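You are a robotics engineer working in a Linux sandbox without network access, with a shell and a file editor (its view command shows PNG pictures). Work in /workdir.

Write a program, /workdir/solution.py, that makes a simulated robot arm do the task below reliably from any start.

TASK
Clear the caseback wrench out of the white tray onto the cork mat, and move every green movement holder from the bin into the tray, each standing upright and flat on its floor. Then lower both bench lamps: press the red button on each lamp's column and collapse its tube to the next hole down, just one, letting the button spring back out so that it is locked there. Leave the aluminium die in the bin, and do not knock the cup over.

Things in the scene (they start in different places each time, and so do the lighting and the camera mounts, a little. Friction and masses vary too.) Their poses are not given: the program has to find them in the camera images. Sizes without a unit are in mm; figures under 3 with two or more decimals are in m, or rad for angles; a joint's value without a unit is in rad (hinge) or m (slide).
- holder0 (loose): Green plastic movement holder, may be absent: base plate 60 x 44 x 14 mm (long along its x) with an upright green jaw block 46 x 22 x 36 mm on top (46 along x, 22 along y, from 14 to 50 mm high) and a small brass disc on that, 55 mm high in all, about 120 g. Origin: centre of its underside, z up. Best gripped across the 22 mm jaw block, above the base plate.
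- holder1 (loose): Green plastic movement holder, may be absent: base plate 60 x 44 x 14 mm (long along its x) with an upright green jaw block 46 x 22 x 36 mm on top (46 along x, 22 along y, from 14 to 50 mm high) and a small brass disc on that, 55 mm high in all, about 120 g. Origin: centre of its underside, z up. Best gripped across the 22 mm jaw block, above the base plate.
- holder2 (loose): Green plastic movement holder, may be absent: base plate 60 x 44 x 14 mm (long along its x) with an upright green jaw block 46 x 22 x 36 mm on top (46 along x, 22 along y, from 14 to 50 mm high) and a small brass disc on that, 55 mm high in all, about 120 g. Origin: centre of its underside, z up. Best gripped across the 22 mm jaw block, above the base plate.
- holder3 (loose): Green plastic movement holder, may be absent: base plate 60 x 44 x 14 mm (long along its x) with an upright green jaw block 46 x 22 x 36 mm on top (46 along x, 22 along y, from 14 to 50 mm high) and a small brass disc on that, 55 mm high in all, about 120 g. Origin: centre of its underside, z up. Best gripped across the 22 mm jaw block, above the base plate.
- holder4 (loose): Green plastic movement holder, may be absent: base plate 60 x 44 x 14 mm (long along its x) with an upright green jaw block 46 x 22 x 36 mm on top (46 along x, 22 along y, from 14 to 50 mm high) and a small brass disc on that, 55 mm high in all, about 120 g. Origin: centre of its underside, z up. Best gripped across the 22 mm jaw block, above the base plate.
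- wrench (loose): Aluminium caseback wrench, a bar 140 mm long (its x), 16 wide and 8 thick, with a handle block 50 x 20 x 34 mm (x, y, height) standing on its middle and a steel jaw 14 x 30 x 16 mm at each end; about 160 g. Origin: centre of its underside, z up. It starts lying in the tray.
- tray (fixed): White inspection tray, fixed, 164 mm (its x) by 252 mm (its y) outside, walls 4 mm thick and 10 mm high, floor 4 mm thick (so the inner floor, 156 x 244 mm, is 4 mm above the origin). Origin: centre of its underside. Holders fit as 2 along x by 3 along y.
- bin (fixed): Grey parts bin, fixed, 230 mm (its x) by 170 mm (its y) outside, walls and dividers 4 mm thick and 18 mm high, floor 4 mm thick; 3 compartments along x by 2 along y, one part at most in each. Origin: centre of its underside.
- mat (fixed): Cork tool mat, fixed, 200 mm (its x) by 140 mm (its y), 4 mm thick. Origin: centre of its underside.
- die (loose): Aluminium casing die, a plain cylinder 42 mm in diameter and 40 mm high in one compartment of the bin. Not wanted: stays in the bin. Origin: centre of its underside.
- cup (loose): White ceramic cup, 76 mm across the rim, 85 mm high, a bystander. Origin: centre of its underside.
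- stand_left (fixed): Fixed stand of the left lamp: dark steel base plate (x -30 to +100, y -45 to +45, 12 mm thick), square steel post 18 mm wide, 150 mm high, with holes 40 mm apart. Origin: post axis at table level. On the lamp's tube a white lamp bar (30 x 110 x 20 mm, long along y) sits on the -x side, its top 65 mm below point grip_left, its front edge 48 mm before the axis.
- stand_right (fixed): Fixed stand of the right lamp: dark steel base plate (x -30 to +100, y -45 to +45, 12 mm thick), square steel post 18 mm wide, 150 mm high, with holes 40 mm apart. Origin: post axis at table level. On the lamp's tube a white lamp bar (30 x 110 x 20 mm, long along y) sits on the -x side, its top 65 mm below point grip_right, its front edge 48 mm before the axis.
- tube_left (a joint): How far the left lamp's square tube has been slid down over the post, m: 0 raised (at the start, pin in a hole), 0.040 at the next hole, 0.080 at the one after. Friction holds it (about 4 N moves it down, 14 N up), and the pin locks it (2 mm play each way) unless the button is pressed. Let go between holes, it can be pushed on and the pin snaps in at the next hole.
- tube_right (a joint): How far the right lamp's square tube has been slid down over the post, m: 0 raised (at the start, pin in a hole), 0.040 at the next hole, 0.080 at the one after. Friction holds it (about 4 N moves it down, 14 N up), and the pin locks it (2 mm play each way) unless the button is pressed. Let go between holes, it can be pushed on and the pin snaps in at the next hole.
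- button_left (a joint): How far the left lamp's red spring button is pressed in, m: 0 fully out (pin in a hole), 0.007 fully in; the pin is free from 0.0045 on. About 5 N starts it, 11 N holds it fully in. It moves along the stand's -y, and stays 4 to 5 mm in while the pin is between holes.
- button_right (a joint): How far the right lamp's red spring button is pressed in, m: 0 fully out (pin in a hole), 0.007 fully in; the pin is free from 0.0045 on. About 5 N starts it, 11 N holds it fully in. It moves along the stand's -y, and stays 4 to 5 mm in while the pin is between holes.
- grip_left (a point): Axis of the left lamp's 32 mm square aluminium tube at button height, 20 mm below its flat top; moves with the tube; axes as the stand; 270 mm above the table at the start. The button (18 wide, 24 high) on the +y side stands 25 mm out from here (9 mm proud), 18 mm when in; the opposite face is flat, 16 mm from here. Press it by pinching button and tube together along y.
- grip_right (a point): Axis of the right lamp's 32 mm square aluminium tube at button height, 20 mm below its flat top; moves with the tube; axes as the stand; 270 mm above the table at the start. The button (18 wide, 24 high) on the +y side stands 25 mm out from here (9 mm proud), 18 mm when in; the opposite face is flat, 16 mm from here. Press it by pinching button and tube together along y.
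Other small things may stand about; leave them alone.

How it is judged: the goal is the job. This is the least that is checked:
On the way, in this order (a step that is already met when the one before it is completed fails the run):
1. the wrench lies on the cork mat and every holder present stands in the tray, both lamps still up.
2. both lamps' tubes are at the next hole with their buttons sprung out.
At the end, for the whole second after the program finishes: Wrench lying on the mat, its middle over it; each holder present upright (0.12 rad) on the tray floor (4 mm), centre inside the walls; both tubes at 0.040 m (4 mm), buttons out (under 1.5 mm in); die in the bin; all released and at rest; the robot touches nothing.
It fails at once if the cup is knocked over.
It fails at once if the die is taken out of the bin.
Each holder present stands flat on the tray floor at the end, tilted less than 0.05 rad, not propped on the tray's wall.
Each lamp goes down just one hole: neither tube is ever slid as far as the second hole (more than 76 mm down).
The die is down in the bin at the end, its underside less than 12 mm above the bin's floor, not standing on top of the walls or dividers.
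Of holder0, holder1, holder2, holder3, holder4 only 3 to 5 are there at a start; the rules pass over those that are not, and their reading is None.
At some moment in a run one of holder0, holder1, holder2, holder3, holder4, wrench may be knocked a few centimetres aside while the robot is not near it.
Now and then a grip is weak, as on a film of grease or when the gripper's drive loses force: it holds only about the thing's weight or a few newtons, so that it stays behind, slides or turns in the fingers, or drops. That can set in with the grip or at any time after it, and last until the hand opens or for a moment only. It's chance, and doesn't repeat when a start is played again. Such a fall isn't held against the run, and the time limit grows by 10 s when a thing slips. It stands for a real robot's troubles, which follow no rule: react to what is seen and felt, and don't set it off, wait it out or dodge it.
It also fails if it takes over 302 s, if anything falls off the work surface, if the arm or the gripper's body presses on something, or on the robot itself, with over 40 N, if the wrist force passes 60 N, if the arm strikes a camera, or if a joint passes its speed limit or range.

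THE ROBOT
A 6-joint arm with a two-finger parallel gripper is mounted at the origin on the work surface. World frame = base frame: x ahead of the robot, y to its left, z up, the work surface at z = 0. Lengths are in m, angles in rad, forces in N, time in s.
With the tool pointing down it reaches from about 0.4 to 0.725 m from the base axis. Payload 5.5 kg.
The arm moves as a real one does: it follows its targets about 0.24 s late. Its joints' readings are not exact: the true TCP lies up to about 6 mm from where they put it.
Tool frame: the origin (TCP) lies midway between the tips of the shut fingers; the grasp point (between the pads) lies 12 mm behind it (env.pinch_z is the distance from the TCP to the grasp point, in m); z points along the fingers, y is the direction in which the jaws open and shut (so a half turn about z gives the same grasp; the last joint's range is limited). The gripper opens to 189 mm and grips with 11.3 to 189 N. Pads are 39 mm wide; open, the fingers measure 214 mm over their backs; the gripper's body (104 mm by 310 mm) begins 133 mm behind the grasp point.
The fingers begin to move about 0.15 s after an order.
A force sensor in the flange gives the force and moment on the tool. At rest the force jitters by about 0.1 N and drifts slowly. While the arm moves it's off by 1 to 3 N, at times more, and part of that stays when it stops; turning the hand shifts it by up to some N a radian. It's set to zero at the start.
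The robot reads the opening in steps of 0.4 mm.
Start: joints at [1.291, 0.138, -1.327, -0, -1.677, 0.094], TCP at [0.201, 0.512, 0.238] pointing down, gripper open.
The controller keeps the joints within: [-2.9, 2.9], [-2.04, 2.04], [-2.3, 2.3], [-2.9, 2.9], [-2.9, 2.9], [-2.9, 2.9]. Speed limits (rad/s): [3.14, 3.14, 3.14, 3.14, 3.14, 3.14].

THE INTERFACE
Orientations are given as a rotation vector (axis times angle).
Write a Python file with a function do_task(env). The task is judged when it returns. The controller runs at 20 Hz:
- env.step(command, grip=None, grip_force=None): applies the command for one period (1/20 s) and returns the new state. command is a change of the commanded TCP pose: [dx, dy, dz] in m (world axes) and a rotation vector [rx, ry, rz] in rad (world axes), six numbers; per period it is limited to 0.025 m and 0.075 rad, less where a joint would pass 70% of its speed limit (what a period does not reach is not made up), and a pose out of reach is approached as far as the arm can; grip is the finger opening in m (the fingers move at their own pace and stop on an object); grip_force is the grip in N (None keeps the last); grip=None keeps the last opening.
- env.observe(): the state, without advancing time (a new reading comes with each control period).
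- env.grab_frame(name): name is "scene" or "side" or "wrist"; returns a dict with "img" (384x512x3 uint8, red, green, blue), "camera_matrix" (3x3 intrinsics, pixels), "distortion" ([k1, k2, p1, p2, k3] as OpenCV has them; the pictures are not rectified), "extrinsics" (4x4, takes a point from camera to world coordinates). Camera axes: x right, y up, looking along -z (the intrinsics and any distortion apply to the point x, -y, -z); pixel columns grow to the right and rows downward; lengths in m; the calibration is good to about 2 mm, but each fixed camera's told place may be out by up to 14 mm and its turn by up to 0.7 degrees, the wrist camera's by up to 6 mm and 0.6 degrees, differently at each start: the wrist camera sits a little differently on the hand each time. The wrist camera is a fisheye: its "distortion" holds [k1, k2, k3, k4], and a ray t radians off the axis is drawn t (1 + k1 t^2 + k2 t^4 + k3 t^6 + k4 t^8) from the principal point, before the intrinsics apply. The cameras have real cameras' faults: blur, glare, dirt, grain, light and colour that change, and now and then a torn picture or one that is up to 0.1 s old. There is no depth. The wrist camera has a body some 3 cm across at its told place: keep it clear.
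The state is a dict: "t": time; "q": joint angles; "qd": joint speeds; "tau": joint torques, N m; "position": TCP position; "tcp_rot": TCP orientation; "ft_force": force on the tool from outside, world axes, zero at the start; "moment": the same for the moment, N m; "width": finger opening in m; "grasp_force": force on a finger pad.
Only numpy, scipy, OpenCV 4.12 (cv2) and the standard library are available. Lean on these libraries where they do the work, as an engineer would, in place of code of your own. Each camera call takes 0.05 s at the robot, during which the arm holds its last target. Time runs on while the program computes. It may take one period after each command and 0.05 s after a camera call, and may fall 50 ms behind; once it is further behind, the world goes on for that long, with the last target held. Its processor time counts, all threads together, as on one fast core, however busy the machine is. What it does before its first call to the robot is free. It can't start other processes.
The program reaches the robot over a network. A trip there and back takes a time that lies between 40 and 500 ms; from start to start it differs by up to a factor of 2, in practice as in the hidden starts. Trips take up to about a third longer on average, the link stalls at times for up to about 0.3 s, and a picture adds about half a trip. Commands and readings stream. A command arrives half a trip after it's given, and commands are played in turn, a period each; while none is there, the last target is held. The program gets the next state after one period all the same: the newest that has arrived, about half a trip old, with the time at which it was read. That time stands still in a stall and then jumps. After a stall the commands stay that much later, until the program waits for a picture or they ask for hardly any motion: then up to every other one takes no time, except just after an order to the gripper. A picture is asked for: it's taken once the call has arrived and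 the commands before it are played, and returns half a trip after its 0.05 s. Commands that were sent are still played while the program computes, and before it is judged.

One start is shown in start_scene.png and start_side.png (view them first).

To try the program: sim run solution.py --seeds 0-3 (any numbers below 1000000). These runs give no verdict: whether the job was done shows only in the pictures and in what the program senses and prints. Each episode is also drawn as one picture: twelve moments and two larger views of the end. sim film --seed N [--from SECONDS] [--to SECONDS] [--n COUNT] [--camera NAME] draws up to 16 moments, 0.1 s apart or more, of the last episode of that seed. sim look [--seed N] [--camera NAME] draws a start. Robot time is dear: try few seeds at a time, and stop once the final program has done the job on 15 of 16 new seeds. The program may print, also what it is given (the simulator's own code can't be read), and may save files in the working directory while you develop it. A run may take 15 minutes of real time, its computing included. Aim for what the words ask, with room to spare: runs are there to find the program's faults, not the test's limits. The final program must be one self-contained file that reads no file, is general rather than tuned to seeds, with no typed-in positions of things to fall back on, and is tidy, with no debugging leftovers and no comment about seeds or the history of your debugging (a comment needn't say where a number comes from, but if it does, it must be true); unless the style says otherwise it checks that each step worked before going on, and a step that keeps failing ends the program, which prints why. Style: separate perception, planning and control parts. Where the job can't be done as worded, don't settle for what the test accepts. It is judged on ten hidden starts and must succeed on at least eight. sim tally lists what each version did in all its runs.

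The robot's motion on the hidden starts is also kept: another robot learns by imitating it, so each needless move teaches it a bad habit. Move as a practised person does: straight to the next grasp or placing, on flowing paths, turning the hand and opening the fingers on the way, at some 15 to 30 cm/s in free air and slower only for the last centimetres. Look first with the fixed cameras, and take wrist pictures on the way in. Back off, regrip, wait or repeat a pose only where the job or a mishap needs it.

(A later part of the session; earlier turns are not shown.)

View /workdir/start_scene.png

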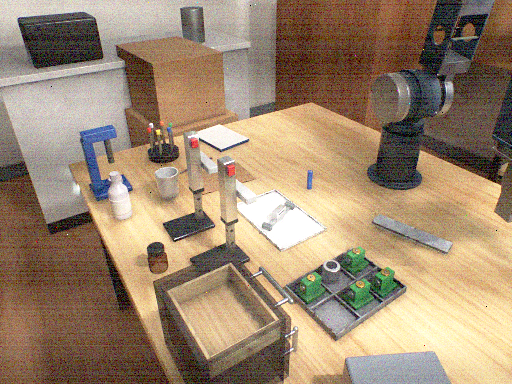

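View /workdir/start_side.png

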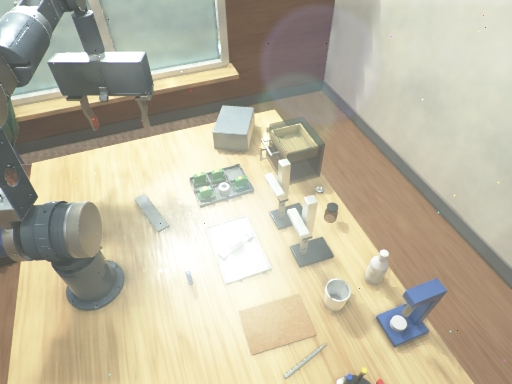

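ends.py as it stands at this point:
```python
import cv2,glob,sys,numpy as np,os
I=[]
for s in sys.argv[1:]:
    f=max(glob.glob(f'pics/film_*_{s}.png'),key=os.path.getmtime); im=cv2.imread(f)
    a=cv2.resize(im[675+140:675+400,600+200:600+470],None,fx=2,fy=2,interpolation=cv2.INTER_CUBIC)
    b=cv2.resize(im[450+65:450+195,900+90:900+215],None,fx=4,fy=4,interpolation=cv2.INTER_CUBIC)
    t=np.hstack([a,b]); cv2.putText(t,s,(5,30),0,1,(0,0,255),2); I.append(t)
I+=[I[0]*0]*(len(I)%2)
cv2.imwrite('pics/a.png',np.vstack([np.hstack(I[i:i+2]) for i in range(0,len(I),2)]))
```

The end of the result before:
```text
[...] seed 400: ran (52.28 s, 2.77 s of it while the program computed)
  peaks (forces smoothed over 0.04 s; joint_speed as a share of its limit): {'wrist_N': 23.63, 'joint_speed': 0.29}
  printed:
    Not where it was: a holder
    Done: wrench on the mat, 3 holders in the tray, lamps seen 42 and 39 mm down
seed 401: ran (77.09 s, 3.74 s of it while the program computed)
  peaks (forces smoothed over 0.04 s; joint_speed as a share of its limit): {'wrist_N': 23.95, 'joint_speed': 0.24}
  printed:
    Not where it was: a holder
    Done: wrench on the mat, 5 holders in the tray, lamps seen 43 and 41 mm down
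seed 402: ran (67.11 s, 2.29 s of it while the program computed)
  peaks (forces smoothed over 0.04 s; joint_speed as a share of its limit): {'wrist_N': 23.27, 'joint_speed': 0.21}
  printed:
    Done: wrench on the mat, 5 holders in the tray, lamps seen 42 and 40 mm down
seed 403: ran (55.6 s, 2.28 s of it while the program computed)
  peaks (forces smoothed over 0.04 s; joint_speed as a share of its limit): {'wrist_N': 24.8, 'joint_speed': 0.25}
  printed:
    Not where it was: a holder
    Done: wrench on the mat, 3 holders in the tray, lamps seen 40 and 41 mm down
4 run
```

```bash
cd /workdir && sim run solution.py --seeds 404-407 | tee w2.txt | grep -v drawn; python3 ends.py 400 401 402 403 404 405 406 407
```

View /workdir/pics/a.png

```text
seed 404: ran (55.69 s, 3.44 s of it while the program computed)
  peaks (forces smoothed over 0.04 s; joint_speed as a share of its limit): {'wrist_N': 24.68, 'joint_speed': 0.2}
  printed:
    Not where it was: the wrench
    Not where it was: a holder
    Done: wrench on the mat, 3 holders in the tray, lamps seen 40 and 41 mm down
seed 405: ran (74.71 s, 2.83 s of it while the program computed)
  peaks (forces smoothed over 0.04 s; joint_speed as a share of its limit): {'wrist_N': 23.87, 'joint_speed': 0.24}
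  printed:
    Weak grip on the wrench
    Not where it was: a holder
    Done: wrench on the mat, 5 holders in the tray, lamps seen 41 and 41 mm down
seed 406: ran (63.98 s, 3.41 s of it while the program computed)
  peaks (forces smoothed over 0.04 s; joint_speed as a share of its limit): {'wrist_N': 23.87, 'joint_speed': 0.26}
  printed:
    Not where it was: a holder
    Not where it was: the wrench
    Done: wrench on the mat, 4 holders in the tray, lamps seen 40 and 41 mm down
seed 407: ran (53.48 s, 3.47 s of it while the program computed)
  peaks (forces smoothed over 0.04 s; joint_speed as a share of its limit): {'wrist_N': 23.81, 'joint_speed': 0.23}
  printed:
    Not where it was: the wrench, a holder
    Done: wrench on the mat, 3 holders in the tray, lamps seen 40 and 40 mm down
4 run
```

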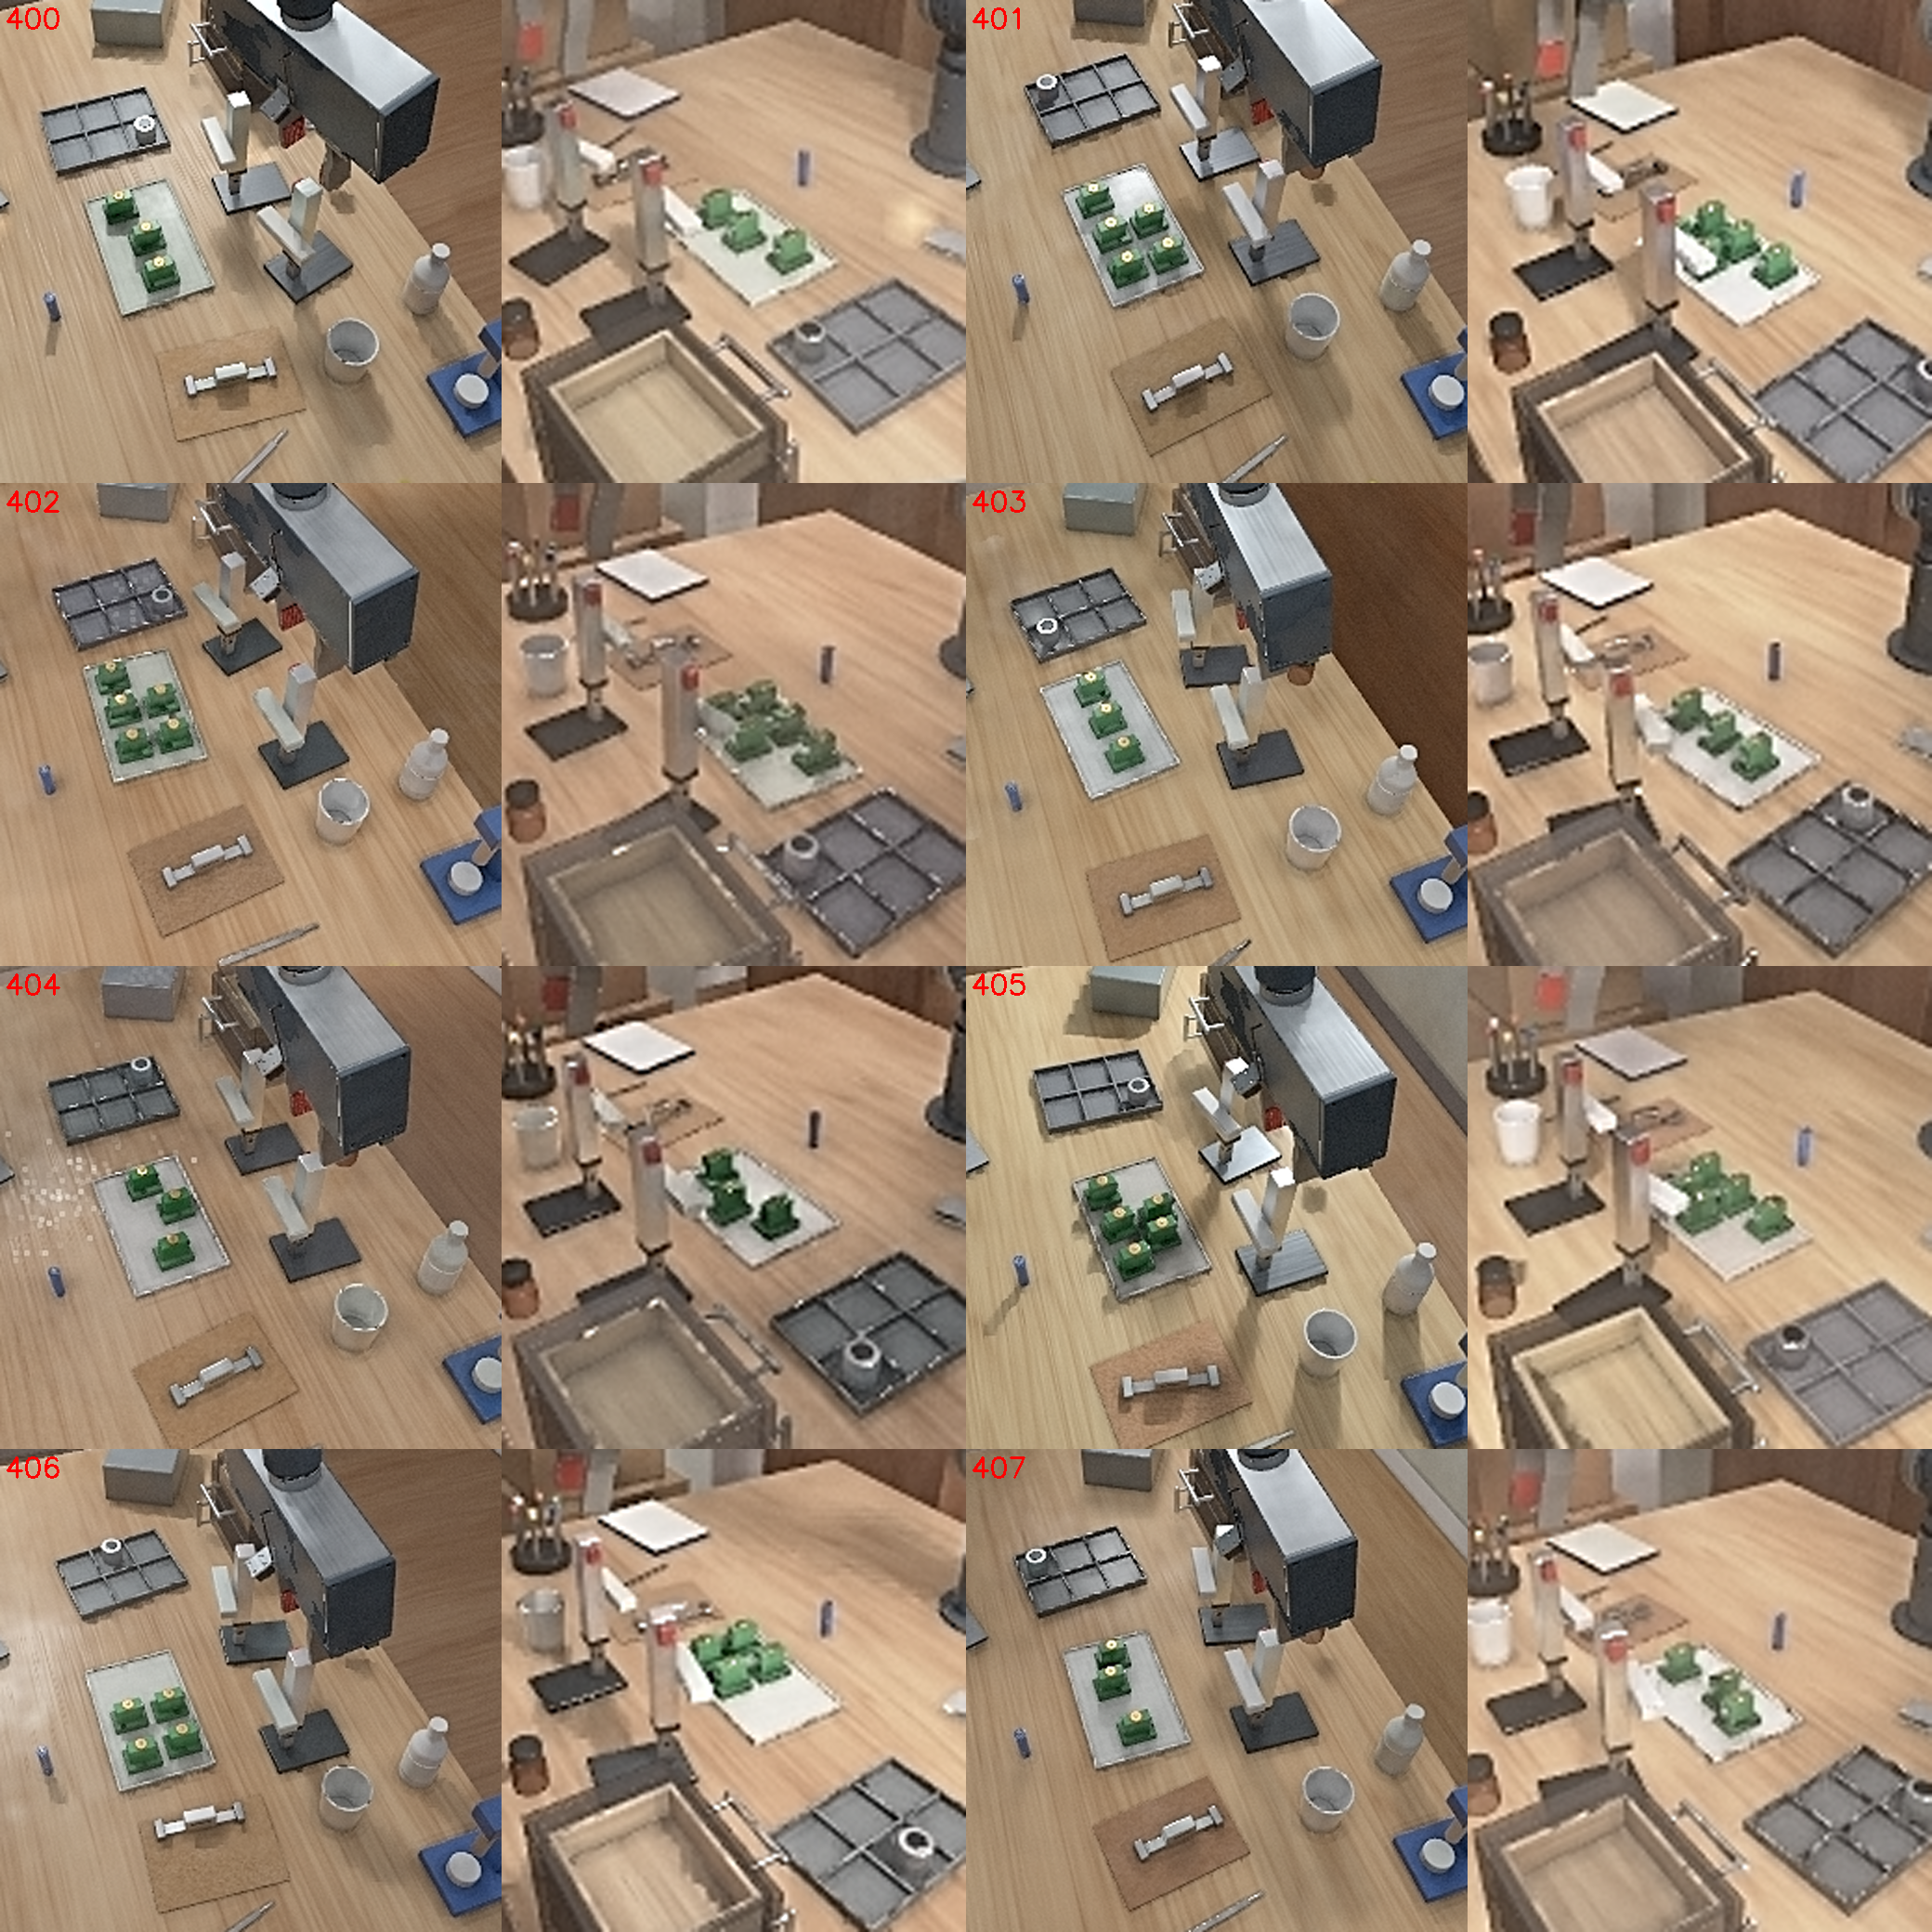

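```bash
cd /workdir && sim run solution.py --seeds 408-411 | tee w3.txt | grep -v drawn
```

```text
seed 408: ran (71.62 s, 3.76 s of it while the program computed)
  peaks (forces smoothed over 0.04 s; joint_speed as a share of its limit): {'wrist_N': 22.66, 'joint_speed': 0.27}
  printed:
    Not where it was: a holder, a holder
    Lost hold of a holder
    Not where it was: a holder
    Done: wrench on the mat, 4 holders in the tray, lamps seen 42 and 40 mm down
seed 409: ran (56.91 s, 2.97 s of it while the program computed)
  peaks (forces smoothed over 0.04 s; joint_speed as a share of its limit): {'wrist_N': 23.77, 'joint_speed': 0.27}
  printed:
    Not where it was: the wrench
    Done: wrench on the mat, 3 holders in the tray, lamps seen 41 and 39 mm down
seed 410: ran (76.03 s, 3.73 s of it while the program computed)
  peaks (forces smoothed over 0.04 s; joint_speed as a share of its limit): {'wrist_N': 22.78, 'joint_speed': 0.23}
  printed:
    Weak grip on the wrench
    Weak grip on a holder
    Not where it was: a holder
    Done: wrench on the mat, 3 holders in the tray, lamps seen 41 and 40 mm down
seed 411: ran (58.05 s, 2.31 s of it while the program computed)
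  peaks (forces smoothed over 0.04 s; joint_speed as a share of its limit): {'wrist_N': 23.2, 'joint_speed': 0.24}
  printed:
    Weak grip on a holder
    Done: wrench on the mat, 3 holders in the tray, lamps seen 42 and 38 mm down
4 run
```

```bash
cd /workdir && sim run solution.py --seeds 412-415 | tee w4.txt | grep -v drawn; python3 ends.py 408 409 410 411 412 413 414 415; sim tally; md5sum solution.py; grep -nE "seed|open\(|pickle|debug|TODO" solution.py
```

View /workdir/pics/a.png

```text
seed 412: ran (76.25 s, 3.42 s of it while the program computed)
  peaks (forces smoothed over 0.04 s; joint_speed as a share of its limit): {'wrist_N': 23.17, 'joint_speed': 0.21}
  printed:
    Not where it was: the wrench
    Done: wrench on the mat, 5 holders in the tray, lamps seen 43 and 42 mm down
seed 413: ran (62.37 s, 2.48 s of it while the program computed)
  peaks (forces smoothed over 0.04 s; joint_speed as a share of its limit): {'wrist_N': 23.62, 'joint_speed': 0.22}
  printed:
    Done: wrench on the mat, 4 holders in the tray, lamps seen 41 and 40 mm down
seed 414: ran (75.35 s, 2.93 s of it while the program computed)
  peaks (forces smoothed over 0.04 s; joint_speed as a share of its limit): {'wrist_N': 25.51, 'joint_speed': 0.2}
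  printed:
    Not where it was: the wrench
    Weak grip on a holder
    Weak grip on a holder
    Not where it was: a holder
    Done: wrench on the mat, 3 holders in the tray, lamps seen 42 and 40 mm down
seed 415: ran (63.84 s, 3.29 s of it while the program computed)
  peaks (forces smoothed over 0.04 s; joint_speed as a share of its limit): {'wrist_N': 23.66, 'joint_speed': 0.2}
  printed:
    Not where it was: the wrench
    Done: wrench on the mat, 4 holders in the tray, lamps seen 39 and 40 mm down
4 run
versions 1-6: 43 runs
version 7, trial.py: 3 runs, on seeds 10-12; peak wrist force 62 N, highest fall 91 mm
version 8, trial.py: 1 runs, on seeds 13; peak wrist force 33 N, highest fall 0 mm
version 9, trial.py: 2 runs, on seeds 10,12; peak wrist force 53 N, highest fall 78 mm
version 10, trial.py: 1 runs, on seeds 14; peak wrist force 33 N, highest fall 0 mm
version 11, trial.py: 2 runs, on seeds 15-16; peak wrist force 69 N, highest fall 72 mm
version 12, trial.py: 2 runs, on seeds 16-17; peak wrist force 66 N, highest fall 69 mm
version 13, trial.py: 4 runs, on seeds 200-203; peak wrist force 28 N, highest fall 2 mm
version 14, trial.py: 1 runs, on seeds 203; peak wrist force 24 N, highest fall 0 mm
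version 15, solution.py: 12 runs, on seeds 300-311; peak wrist force 61 N, highest fall 2 mm
version 16, trial.py: 2 runs, on seeds 308,311; peak wrist force 35 N, highest fall 0 mm
version 17, trial.py: 2 runs, on seeds 308,311; peak wrist force 34 N, highest fall 0 mm
version 18, solution.py as it stands: 16 runs, on seeds 400-415; peak wrist force 26 N, highest fall 2 mm
0ea592745226ff825880597d8daafaa9  solution.py
```

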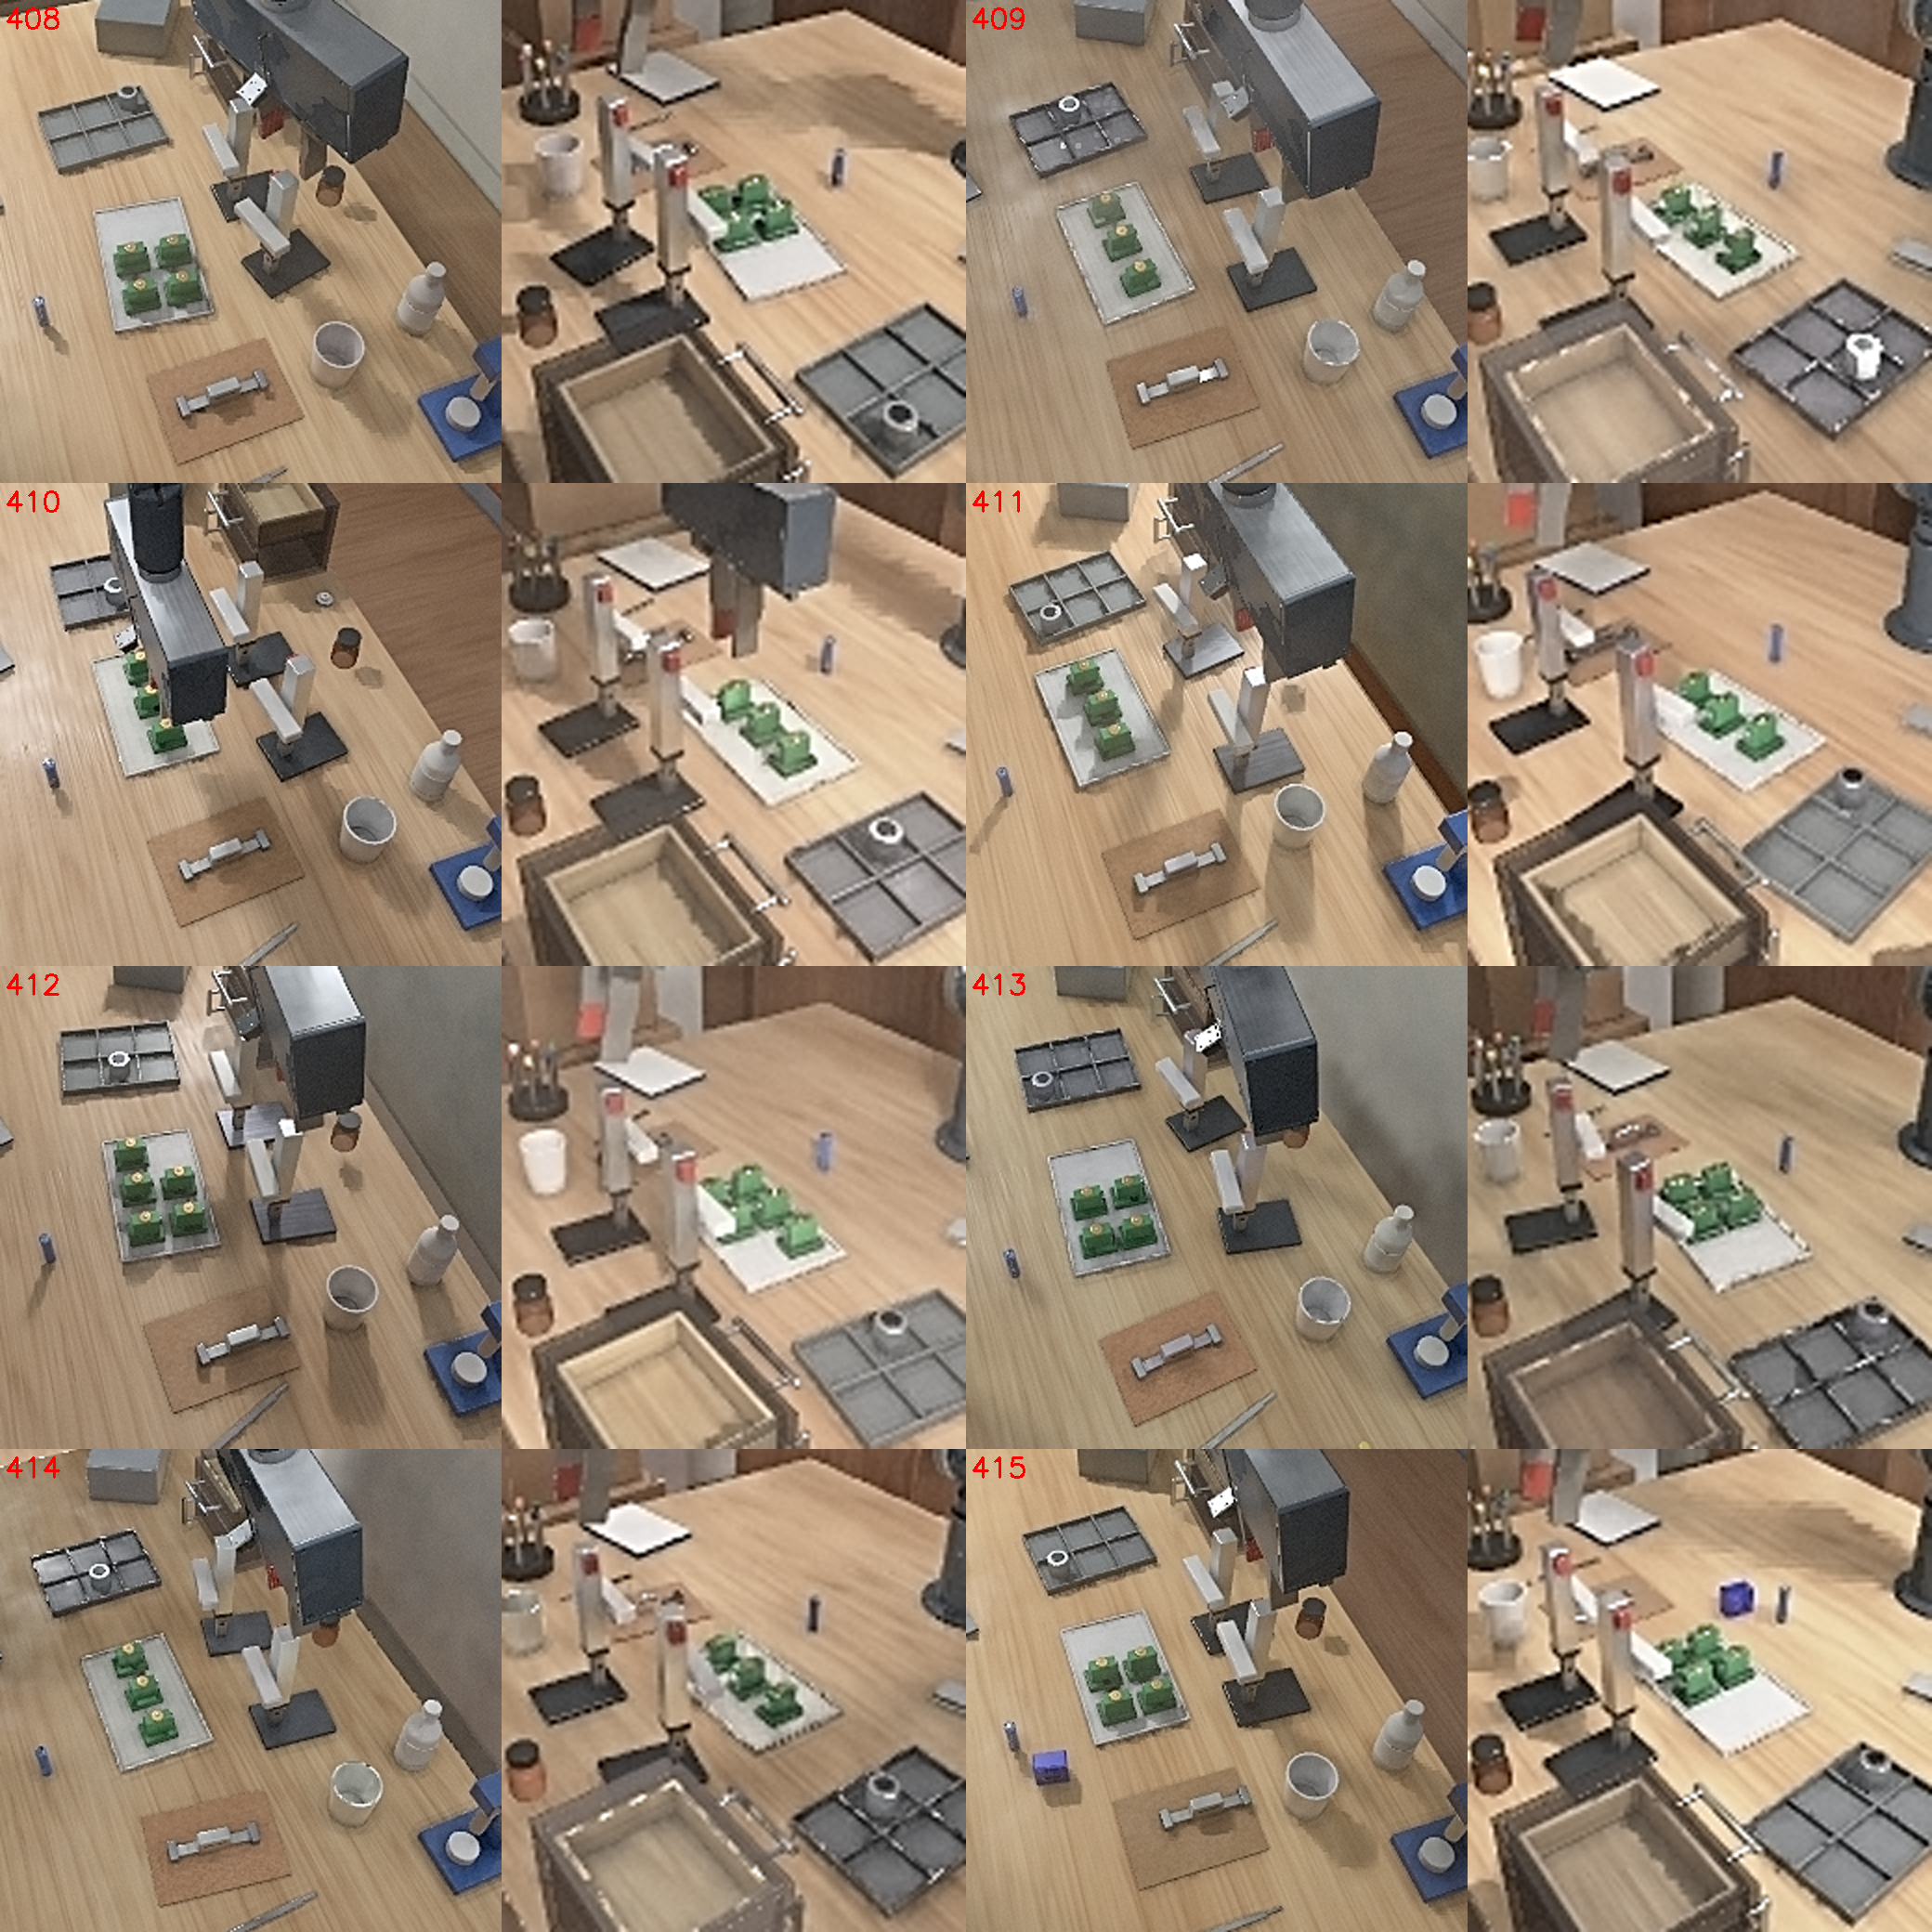

